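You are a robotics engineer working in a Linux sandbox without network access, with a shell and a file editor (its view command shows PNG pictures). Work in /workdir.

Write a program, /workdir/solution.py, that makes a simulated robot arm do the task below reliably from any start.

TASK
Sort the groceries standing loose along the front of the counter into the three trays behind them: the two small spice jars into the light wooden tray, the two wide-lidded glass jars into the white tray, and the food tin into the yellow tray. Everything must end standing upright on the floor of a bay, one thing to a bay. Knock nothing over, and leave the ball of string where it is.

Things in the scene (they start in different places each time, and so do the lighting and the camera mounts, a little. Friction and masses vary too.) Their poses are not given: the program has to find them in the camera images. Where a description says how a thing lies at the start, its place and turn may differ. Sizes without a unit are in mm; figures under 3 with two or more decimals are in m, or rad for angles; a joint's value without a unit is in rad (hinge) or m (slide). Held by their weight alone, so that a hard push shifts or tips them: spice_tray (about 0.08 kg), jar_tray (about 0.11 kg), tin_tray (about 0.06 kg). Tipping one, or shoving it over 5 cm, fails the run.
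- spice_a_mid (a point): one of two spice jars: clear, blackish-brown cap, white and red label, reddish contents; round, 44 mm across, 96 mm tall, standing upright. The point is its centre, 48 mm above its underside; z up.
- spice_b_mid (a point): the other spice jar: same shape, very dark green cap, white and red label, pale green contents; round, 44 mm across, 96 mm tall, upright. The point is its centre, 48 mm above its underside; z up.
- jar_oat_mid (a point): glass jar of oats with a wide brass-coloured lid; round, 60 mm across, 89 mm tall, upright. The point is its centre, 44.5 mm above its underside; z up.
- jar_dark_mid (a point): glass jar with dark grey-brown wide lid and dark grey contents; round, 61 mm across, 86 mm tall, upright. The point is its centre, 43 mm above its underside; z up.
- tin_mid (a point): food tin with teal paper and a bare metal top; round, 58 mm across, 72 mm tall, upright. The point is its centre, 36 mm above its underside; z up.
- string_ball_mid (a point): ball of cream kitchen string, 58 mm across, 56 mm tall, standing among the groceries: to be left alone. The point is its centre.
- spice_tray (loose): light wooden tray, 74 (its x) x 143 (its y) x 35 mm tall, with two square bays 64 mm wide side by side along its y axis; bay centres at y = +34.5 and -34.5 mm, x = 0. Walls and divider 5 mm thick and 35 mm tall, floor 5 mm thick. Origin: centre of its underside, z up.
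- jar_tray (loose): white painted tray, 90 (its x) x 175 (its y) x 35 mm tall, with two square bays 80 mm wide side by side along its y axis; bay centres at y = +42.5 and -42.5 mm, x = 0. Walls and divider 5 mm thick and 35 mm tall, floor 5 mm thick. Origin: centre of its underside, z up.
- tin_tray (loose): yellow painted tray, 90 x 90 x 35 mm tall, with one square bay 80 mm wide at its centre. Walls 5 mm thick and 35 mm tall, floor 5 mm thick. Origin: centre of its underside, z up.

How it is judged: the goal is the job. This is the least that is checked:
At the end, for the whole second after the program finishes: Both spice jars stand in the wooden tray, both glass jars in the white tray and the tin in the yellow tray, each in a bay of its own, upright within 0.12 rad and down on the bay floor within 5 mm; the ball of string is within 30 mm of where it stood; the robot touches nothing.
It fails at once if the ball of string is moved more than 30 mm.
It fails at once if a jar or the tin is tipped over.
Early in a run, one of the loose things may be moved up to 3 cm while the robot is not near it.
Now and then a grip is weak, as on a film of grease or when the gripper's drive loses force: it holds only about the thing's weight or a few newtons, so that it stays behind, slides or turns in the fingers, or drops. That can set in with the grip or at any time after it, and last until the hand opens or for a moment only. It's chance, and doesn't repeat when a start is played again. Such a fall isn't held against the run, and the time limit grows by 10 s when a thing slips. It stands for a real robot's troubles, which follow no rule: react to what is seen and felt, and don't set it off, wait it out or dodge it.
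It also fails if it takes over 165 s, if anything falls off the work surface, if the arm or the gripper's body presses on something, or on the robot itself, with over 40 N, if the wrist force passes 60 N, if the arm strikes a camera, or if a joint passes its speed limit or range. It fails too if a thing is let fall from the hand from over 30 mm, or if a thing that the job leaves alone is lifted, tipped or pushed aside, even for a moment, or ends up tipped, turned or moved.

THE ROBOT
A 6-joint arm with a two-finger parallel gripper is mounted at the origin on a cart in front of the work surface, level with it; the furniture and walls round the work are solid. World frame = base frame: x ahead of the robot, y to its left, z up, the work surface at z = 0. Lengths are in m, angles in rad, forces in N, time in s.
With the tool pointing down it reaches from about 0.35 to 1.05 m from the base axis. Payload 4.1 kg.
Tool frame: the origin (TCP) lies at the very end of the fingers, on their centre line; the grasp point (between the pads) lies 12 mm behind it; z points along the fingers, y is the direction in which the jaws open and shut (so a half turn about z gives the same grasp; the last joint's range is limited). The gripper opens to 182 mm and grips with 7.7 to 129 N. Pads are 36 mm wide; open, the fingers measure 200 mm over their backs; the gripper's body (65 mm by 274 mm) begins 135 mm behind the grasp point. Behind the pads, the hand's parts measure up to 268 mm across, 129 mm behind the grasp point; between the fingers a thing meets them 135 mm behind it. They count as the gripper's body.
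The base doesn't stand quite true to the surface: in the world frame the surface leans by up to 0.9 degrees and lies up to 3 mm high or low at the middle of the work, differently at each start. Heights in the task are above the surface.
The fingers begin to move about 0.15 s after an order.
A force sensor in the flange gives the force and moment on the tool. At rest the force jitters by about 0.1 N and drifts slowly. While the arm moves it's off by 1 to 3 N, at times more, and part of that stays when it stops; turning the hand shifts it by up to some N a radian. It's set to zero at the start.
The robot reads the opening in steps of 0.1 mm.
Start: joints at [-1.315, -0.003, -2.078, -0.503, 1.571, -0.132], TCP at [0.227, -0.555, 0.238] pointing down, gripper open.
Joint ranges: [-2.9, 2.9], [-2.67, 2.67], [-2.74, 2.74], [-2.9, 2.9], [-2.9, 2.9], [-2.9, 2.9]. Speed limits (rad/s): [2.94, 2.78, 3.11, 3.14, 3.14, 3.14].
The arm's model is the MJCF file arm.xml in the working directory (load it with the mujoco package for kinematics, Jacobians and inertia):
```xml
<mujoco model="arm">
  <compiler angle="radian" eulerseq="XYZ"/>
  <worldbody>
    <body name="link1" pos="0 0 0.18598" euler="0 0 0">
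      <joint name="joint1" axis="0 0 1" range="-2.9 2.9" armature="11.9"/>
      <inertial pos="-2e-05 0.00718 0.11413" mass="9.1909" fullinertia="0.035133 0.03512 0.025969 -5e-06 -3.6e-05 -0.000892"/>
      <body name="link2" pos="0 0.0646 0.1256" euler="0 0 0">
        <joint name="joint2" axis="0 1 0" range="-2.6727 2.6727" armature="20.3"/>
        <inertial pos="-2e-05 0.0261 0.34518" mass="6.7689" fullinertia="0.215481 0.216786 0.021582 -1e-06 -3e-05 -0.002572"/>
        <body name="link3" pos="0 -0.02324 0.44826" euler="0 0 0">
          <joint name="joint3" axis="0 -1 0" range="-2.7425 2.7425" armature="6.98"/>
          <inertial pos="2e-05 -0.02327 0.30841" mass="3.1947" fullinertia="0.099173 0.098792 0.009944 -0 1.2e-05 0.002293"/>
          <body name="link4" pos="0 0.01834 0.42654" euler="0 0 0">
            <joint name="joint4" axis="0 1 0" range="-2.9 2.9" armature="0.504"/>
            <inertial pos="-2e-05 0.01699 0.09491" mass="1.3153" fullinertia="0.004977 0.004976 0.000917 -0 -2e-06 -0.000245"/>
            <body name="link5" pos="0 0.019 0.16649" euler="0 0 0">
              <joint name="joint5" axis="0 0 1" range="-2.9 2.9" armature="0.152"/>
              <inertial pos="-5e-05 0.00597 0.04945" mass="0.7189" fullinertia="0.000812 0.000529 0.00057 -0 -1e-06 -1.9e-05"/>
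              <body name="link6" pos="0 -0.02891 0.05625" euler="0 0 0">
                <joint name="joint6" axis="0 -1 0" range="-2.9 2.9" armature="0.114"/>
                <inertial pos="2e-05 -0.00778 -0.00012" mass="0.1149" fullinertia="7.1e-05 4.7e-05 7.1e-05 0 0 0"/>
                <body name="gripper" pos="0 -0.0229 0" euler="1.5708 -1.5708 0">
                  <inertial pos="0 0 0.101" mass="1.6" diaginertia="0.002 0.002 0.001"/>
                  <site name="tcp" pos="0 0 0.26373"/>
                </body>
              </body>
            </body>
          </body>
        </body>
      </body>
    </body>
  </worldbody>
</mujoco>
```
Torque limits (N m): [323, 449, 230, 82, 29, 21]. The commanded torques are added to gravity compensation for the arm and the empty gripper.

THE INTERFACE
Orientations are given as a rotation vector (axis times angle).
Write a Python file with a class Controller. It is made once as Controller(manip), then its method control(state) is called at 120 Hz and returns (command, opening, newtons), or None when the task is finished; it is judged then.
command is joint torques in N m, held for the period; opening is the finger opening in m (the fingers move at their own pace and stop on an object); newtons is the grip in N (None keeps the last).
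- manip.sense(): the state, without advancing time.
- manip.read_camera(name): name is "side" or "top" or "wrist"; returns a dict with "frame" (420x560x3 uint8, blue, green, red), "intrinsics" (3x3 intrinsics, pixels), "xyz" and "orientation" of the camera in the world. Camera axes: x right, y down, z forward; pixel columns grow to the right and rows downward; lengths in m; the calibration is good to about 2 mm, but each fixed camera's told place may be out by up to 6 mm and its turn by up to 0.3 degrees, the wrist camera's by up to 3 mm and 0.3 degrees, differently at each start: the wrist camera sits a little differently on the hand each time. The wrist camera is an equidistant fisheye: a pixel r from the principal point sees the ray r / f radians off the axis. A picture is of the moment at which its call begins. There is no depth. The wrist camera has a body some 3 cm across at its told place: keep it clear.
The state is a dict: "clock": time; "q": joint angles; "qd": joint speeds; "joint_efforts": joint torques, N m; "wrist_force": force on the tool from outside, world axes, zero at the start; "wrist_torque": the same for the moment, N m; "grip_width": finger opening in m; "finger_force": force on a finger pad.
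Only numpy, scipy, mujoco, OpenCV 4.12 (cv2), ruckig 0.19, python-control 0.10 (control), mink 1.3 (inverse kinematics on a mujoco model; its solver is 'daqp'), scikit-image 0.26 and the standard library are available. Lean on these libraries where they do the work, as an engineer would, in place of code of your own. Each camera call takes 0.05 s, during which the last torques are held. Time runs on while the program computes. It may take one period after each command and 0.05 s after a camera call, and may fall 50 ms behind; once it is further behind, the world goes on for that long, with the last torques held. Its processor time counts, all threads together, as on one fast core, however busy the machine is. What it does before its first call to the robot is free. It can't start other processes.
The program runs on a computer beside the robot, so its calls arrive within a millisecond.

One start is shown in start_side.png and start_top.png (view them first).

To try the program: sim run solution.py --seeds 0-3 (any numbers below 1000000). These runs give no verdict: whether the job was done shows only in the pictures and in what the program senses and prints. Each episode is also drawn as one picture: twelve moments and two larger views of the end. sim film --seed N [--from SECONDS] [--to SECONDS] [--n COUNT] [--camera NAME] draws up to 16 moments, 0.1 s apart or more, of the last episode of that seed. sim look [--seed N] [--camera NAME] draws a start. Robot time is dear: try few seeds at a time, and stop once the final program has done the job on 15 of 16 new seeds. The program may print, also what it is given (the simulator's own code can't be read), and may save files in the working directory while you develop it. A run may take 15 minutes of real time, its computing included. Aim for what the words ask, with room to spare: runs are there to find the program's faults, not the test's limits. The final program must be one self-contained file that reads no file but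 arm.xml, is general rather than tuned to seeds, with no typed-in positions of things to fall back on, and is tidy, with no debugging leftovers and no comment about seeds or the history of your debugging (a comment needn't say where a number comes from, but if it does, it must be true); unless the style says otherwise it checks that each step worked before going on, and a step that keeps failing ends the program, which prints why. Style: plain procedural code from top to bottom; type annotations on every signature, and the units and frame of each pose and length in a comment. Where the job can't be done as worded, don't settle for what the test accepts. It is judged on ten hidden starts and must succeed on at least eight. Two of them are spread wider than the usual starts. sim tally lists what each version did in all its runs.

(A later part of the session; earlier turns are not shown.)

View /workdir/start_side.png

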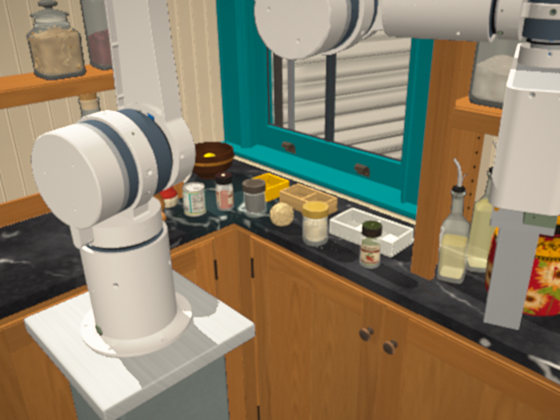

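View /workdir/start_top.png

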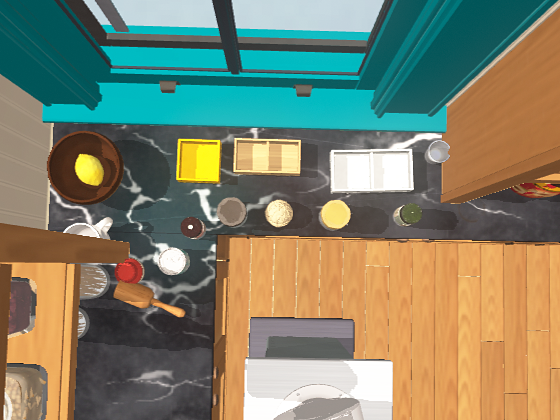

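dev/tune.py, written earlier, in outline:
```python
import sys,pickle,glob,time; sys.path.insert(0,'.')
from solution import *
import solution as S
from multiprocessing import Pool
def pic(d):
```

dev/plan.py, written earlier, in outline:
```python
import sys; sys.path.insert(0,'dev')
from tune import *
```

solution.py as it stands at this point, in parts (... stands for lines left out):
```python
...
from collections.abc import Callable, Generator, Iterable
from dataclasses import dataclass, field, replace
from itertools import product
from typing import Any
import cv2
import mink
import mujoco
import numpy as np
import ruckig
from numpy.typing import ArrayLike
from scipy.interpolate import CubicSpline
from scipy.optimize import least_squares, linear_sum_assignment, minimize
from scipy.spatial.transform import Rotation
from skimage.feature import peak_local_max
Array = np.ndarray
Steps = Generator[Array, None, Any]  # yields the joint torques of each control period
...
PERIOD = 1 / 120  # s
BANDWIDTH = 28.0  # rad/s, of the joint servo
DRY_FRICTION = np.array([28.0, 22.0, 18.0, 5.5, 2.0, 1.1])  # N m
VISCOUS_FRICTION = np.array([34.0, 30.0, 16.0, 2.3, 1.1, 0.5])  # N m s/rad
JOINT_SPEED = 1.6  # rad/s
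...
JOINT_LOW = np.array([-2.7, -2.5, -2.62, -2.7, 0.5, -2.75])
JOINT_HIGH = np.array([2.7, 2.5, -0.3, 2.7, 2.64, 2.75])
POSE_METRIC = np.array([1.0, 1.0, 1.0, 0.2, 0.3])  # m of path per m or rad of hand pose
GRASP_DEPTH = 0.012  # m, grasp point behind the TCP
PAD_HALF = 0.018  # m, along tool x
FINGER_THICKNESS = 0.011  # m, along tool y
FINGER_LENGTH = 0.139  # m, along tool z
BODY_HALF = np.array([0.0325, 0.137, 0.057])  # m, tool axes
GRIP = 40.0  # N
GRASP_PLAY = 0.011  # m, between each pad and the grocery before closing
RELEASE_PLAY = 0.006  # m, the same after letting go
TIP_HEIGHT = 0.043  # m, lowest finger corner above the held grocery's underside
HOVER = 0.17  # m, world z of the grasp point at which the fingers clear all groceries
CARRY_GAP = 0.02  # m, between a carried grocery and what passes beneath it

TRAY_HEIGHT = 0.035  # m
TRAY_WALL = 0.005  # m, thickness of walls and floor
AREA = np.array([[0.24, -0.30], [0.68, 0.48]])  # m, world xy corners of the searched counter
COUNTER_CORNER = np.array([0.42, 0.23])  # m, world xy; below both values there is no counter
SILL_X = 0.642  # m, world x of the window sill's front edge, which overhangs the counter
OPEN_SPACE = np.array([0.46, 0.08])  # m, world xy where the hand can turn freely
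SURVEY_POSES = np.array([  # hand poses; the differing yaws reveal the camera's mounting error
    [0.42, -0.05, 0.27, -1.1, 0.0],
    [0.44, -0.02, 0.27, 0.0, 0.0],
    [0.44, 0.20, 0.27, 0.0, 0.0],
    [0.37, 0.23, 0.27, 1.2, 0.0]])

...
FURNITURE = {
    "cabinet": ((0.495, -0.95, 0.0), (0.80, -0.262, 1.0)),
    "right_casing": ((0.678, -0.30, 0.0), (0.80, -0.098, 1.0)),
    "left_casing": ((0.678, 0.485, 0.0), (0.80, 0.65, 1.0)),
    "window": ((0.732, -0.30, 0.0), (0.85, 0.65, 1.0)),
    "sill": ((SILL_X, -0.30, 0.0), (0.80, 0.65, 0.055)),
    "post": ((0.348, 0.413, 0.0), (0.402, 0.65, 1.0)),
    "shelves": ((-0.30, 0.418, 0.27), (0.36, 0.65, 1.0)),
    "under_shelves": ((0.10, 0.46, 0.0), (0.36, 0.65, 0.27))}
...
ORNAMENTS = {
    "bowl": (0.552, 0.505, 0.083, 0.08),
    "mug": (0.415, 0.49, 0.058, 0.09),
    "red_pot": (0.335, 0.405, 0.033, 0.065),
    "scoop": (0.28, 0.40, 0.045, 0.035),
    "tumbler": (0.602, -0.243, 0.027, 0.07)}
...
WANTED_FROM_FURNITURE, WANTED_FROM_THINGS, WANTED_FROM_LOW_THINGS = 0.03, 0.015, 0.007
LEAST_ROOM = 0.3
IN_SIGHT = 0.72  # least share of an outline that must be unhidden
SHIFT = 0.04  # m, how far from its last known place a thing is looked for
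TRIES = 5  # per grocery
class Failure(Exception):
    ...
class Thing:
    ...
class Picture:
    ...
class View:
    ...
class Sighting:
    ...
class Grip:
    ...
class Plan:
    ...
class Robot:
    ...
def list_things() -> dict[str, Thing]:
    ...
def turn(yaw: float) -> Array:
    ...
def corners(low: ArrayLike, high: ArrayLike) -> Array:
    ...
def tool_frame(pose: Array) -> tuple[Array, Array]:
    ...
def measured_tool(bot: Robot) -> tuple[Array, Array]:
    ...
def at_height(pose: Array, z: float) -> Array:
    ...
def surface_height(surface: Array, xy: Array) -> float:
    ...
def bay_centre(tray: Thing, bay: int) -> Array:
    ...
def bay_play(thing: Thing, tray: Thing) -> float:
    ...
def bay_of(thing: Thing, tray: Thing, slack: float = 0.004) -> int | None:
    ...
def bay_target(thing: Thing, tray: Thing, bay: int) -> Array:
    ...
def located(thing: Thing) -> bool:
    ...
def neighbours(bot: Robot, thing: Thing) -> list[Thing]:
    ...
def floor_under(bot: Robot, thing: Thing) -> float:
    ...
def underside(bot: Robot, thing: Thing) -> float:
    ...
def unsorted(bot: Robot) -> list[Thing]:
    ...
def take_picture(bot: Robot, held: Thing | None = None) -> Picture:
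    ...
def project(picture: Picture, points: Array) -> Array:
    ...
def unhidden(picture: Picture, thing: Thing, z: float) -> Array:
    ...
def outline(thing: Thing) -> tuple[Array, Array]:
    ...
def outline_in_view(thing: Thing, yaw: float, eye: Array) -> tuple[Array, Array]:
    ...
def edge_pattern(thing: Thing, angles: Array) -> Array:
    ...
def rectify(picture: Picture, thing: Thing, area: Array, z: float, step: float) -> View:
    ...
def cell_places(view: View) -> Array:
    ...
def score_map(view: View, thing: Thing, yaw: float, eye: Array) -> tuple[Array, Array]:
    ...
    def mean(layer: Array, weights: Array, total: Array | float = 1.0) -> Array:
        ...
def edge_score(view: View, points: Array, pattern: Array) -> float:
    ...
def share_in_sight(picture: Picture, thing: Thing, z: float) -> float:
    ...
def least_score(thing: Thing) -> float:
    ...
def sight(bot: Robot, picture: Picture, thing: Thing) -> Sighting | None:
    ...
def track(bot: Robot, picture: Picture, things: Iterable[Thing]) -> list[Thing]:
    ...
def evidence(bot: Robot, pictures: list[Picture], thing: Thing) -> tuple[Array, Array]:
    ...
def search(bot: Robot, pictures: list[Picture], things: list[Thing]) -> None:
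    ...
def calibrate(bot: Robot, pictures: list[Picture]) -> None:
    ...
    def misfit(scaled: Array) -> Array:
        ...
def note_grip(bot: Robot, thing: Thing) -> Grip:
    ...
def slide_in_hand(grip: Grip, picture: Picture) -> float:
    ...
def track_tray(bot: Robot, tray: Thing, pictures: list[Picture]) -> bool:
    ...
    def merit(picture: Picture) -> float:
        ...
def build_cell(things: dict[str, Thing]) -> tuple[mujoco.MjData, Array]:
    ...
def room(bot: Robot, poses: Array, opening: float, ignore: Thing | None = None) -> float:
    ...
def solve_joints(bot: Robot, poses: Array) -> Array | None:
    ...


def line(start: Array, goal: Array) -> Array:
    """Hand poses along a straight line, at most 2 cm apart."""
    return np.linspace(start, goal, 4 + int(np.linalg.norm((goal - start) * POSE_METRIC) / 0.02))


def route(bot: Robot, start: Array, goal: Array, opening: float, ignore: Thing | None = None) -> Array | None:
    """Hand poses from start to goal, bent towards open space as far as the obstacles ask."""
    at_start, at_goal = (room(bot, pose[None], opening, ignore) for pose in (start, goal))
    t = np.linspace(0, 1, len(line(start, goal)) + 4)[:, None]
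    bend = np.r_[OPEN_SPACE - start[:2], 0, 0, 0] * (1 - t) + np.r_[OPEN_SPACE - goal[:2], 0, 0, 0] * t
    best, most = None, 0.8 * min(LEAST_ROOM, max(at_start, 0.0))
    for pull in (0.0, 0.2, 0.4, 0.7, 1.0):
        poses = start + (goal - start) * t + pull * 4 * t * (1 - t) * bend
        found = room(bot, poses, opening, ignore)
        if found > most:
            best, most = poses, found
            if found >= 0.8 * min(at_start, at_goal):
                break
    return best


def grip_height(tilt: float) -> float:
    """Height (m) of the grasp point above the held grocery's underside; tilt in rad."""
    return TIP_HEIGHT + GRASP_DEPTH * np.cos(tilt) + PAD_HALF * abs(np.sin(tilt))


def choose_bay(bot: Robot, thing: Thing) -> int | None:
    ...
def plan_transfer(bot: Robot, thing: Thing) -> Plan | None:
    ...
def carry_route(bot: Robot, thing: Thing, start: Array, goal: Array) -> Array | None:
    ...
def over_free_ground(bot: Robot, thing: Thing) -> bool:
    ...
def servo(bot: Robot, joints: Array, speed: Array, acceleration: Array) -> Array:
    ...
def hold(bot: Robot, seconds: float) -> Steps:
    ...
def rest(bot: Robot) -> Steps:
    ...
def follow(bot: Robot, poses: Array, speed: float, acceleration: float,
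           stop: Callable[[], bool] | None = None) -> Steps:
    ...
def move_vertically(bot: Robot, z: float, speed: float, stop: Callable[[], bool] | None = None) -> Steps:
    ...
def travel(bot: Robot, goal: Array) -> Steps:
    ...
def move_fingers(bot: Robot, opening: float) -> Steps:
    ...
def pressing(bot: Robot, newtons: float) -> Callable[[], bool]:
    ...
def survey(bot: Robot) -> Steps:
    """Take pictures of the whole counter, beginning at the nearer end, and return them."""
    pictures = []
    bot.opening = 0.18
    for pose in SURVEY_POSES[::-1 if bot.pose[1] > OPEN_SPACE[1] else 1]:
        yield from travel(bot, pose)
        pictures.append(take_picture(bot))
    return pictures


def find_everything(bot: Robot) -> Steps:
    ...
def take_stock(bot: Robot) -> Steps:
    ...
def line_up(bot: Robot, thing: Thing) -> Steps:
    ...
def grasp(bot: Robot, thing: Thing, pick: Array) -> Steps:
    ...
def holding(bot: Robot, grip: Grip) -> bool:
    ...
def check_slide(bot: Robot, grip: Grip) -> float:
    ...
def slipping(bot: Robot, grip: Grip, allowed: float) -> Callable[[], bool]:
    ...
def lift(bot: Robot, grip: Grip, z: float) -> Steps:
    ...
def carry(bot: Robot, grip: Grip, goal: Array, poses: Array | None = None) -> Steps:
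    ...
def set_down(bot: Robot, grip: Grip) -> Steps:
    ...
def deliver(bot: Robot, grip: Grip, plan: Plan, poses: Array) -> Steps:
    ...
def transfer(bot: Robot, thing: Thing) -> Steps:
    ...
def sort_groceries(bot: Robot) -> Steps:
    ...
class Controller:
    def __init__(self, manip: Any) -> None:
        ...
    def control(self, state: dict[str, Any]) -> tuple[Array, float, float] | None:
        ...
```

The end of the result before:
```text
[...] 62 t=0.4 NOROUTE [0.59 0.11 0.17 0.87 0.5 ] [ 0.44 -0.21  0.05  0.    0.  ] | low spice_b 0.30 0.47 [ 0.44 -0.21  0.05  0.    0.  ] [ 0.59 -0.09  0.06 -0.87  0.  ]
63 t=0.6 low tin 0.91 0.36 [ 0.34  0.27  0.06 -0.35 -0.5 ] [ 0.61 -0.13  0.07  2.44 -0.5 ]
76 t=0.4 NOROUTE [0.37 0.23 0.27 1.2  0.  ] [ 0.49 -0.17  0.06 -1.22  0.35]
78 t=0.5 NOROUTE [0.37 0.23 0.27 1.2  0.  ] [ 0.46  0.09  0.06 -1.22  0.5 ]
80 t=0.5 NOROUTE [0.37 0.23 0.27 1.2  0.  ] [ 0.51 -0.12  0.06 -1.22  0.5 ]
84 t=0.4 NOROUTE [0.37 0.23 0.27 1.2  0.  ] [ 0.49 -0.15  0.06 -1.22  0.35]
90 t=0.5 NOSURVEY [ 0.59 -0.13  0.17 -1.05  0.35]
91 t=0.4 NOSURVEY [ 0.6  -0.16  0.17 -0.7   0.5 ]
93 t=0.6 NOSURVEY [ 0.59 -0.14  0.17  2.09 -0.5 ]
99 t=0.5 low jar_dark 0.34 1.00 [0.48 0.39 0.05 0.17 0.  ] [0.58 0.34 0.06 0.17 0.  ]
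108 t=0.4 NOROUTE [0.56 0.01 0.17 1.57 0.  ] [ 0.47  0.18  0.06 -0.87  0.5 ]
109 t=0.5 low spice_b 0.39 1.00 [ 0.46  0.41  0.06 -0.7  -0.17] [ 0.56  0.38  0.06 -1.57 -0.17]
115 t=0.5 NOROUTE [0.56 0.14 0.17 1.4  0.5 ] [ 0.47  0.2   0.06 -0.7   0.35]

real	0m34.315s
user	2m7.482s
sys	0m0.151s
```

```bash
cd /workdir; python - <<'E'
s=open('solution.py').read()
def rep(a,b):
    global s
    assert a in s,a
    s=s.replace(a,b)
def between(a,b,new):
    global s
    i=s.index(a); j=s.index(b,i); s=s[:i]+new+s[j:]
between('def route(','def grip_height','''def route(bot: Robot, start: Array, goal: Array, opening: float, held: Thing | None = None) -> Array | None:
    """Hand poses from start to goal, bent towards open space as far as the obstacles ask.

    An empty hand also straightens up on the way. The fingers' opening is in m.
    """
    at_start, at_goal = (room(bot, pose[None], opening, held) for pose in (start, goal))
    t = np.linspace(0, 1, len(line(start, goal)) + 4)[:, None]
    straight, arch = start + (goal - start) * t, 4 * t * (1 - t)
    best, most = None, 0.8 * min(LEAST_ROOM, max(at_start, 0.0))
    for pull, hub in [(0.0, OPEN_SPACE[0]), *product((0.25, 0.5, 0.75, 1.0), OPEN_SPACE)]:
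        poses = straight.copy()
        poses[:, :2] += pull * arch * (hub - straight[:, :2])
        if not held:
            poses[:, 4:] *= 1 - min(1.0, 2 * pull) * arch
        found = room(bot, poses, opening, held)
        if found > most:
            best, most = poses, found
            if found >= 0.8 * min(at_start, at_goal):
                break
    return best


''')
rep("OPEN_SPACE = np.array([0.46, 0.08])  # m, world xy where the hand can turn freely","OPEN_SPACE = np.array([[0.46, 0.08], [0.55, 0.08]])  # m, world xy of spots where the hand can turn freely")
rep("bot.pose[1] > OPEN_SPACE[1]","bot.pose[1] > AREA[:, 1].mean()")
open('solution.py','w').write(s)
E
sed -i 's/OPEN_SPACE\[1\]/.09/' dev/plan.py; time OMP_NUM_THREADS=1 python dev/plan.py
```

```text
4 t=0.4 NOPLAN spice_a [ 0.47 -0.1 ] [ 0.61 -0.09]
7 t=0.6 NOSURVEY [ 0.59 -0.16  0.17 -0.87  0.5 ]
8 t=0.4 NOPLAN jar_dark [ 0.45 -0.17] [ 0.61 -0.11]
15 t=0.4 NOPLAN spice_b [ 0.45 -0.18] [ 0.6  -0.11]
33 t=0.4 NOSURVEY [ 0.61 -0.15  0.17 -0.7   0.5 ]
34 t=0.5 low jar_oat 1.00 0.31 [ 0.45 -0.04  0.06 -1.57  0.5 ] [ 0.61 -0.16  0.07 -0.7   0.5 ] | NOSURVEY [ 0.61 -0.16  0.17 -0.7   0.5 ]
44 t=0.5 NOSURVEY [ 0.59 -0.16  0.17 -0.87  0.35]
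56 t=0.3 NOSURVEY [ 0.59 -0.15  0.17 -0.87  0.35]
58 t=0.5 NOSURVEY [ 0.6  -0.16  0.17 -0.87  0.5 ]
62 t=0.4 low spice_b 0.30 0.47 [ 0.44 -0.21  0.05  0.    0.  ] [ 0.59 -0.09  0.06 -0.87  0.  ]
73 t=0.4 NOSURVEY [ 0.55 -0.17  0.17 -0.7   0.35]
90 t=0.5 NOSURVEY [ 0.59 -0.13  0.17 -1.05  0.35]
91 t=0.4 NOSURVEY [ 0.6  -0.16  0.17 -0.7   0.5 ]
93 t=0.6 NOSURVEY [ 0.59 -0.14  0.17  2.09 -0.5 ]
99 t=0.5 low jar_dark 0.34 1.00 [0.48 0.39 0.05 0.17 0.  ] [0.58 0.34 0.06 0.17 0.  ]
109 t=0.5 low spice_b 0.39 1.00 [ 0.46  0.41  0.06 -0.7  -0.17] [ 0.56  0.38  0.06 -1.57 -0.17]

real	0m35.115s
user	2m9.707s
sys	0m0.162s
```

```bash
cd /workdir; cat > dev/map.py <<'E'
import sys; sys.path.insert(0,'dev')
from tune import *
bot=Controller(None).bot
for r,play,name in ((.03,.006,'place jar'),(.022,.006,'place spice')):
  print(name)
  for x in (.58,.59,.6,.61,.62):
    o=''
    for y in (-.12,-.135,-.15,-.165,-.18):
        best=max((room(bot,np.linspace(p:=np.array([x,y,.005+grip_height(t),a,t]),at_height(p,HOVER),3),2*(r+play)),-abs(t),t,a) for t in (0,.17,-.17,.35,-.35,.5,-.5) for a in np.radians(np.arange(-140,141,10)))
        o+=f'  {best[0]:.2f}(t{best[2]:5.2f} y{best[3]:5.2f})'
    print(x,o)
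E
python dev/map.py; cat > dev/p2.py <<'E'
import sys; sys.path.insert(0,'dev')
import plan
from tune import *
def pt(bot,th):
    p=S.plan_transfer(bot,th)
    if p is None:
        b=choose_bay(bot,th); tg=bay_target(th,bot.things[th.tray],b); print(th.name,th.xy,tg.round(3),[o.xy for o in neighbours(bot,th) if np.linalg.norm(o.xy-tg)<.1])
        for t in (0,.17,.35,.5,-.35,-.5):
            print('  ',t,[round(max(room(bot,np.linspace(p:=np.r_[xy,z+grip_height(t),a,t],at_height(p,HOVER),3),2*(th.half[0]+pl),th) for a in np.radians(np.arange(-140,141,10))),2) for xy,z,pl in ((th.xy,0,.011),(tg,.005,.006))])
        return None
    return p
plan.plan_transfer=pt
for s in (4,8,15): plan.one(s)
E
python dev/p2.py
```

```text
place jar
0.58   1.00(t 0.17 y-0.70)  1.00(t 0.35 y-0.70)  1.00(t 0.35 y-0.87)  1.00(t 0.50 y-0.87)  1.00(t 0.50 y-0.87)
0.59   1.00(t 0.35 y-0.70)  1.00(t 0.35 y-0.70)  1.00(t 0.50 y-0.70)  1.00(t 0.50 y-0.87)  0.52(t-0.50 y 2.27)
0.6   1.00(t 0.50 y-0.52)  0.82(t 0.50 y-0.52)  0.80(t 0.50 y-0.70)  0.39(t 0.50 y-0.87)  0.07(t-0.50 y 2.27)
0.61   0.81(t 0.50 y-0.35)  0.47(t 0.50 y-0.52)  0.32(t 0.50 y-0.52)  -0.03(t 0.50 y-0.70)  -0.54(t 0.50 y-0.87)
0.62   0.42(t 0.50 y-0.17)  0.24(t 0.50 y-0.35)  -0.19(t 0.50 y-0.35)  -0.30(t 0.50 y-0.52)  -0.70(t 0.50 y-0.52)
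place spice
0.58   1.00(t 0.17 y-0.70)  1.00(t 0.35 y-0.70)  1.00(t 0.35 y-0.87)  1.00(t 0.50 y-0.87)  0.94(t-0.50 y 2.27)
0.59   1.00(t 0.17 y-0.70)  1.00(t 0.35 y-0.70)  1.00(t 0.50 y-0.70)  1.00(t 0.50 y-0.87)  0.49(t-0.50 y 2.27)
0.6   1.00(t 0.50 y-0.52)  1.00(t 0.50 y-0.70)  0.96(t 0.50 y-0.70)  0.91(t-0.50 y 2.27)  0.07(t-0.50 y 2.27)
0.61   0.81(t 0.50 y-0.35)  0.77(t 0.50 y-0.52)  0.40(t 0.50 y-0.70)  0.40(t 0.50 y-0.70)  -0.24(t-0.35 y 2.27)
0.62   0.43(t 0.50 y-0.35)  0.31(t 0.50 y-0.35)  0.01(t 0.50 y-0.52)  -0.18(t 0.50 y-0.52)  -0.43(t 0.50 y-0.70)
spice_a [ 0.47 -0.1 ] [ 0.6  -0.13] [array([ 0.61, -0.06])]
   0 [1.0, -0.17]
   0.17 [1.0, 0.08]
   0.35 [1.0, 0.3]
   0.5 [1.0, 0.3]
   -0.35 [1.0, 0.05]
   -0.5 [1.0, -0.01]
spice_a [ 0.47 -0.1 ] [ 0.6  -0.13] [array([ 0.61, -0.06])]
   0 [1.0, -0.17]
   0.17 [1.0, 0.08]
   0.35 [1.0, 0.3]
   0.5 [1.0, 0.3]
   -0.35 [1.0, 0.05]
   -0.5 [1.0, -0.01]
jar_dark [ 0.45 -0.17] [ 0.61 -0.15] []
   0 [1.0, -0.99]
   0.17 [1.0, -0.54]
   0.35 [1.0, -0.16]
   0.5 [1.0, 0.16]
   -0.35 [1.0, -0.57]
   -0.5 [1.0, -0.53]
jar_dark [ 0.45 -0.17] [ 0.61 -0.15] []
   0 [1.0, -0.99]
   0.17 [1.0, -0.54]
   0.35 [1.0, -0.16]
   0.5 [1.0, 0.16]
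   -0.35 [1.0, -0.57]
   -0.5 [1.0, -0.53]
jar_dark [ 0.45 -0.17] [ 0.61 -0.15] []
   0 [1.0, -0.99]
   0.17 [1.0, -0.54]
   0.35 [1.0, -0.16]
   0.5 [1.0, 0.16]
   -0.35 [1.0, -0.57]
   -0.5 [1.0, -0.53]
jar_dark [ 0.45 -0.17] [ 0.61 -0.15] [array([ 0.61, -0.07])]
   0 [1.0, -0.99]
   0.17 [1.0, -0.54]
   0.35 [1.0, -0.16]
   0.5 [1.0, -0.16]
   -0.35 [1.0, -0.57]
   -0.5 [1.0, -0.53]
spice_b [ 0.45 -0.18] [ 0.59 -0.14] []
   0 [0.77, -0.21]
   0.17 [0.24, 0.32]
   0.35 [-0.32, 1.0]
   0.5 [-0.15, 1.0]
   -0.35 [-0.32, 1.0]
   -0.5 [-0.15, 1.0]
spice_b [ 0.45 -0.18] [ 0.59 -0.14] []
   0 [0.77, -0.21]
   0.17 [0.24, 0.32]
   0.35 [-0.32, 1.0]
   0.5 [-0.15, 1.0]
   -0.35 [-0.32, 1.0]
   -0.5 [-0.15, 1.0]
spice_b [ 0.45 -0.18] [ 0.59 -0.14] [array([ 0.61, -0.07])]
   0 [0.77, -0.21]
   0.17 [0.24, 0.12]
   0.35 [-0.32, 0.24]
   0.5 [-0.15, 0.27]
   -0.35 [-0.32, 0.0]
   -0.5 [-0.15, 0.1]
spice_b [ 0.45 -0.18] [ 0.59 -0.14] [array([ 0.61, -0.07])]
   0 [0.77, -0.21]
   0.17 [0.24, 0.12]
   0.35 [-0.32, 0.24]
   0.5 [-0.15, 0.27]
   -0.35 [-0.32, 0.0]
   -0.5 [-0.15, 0.1]
```

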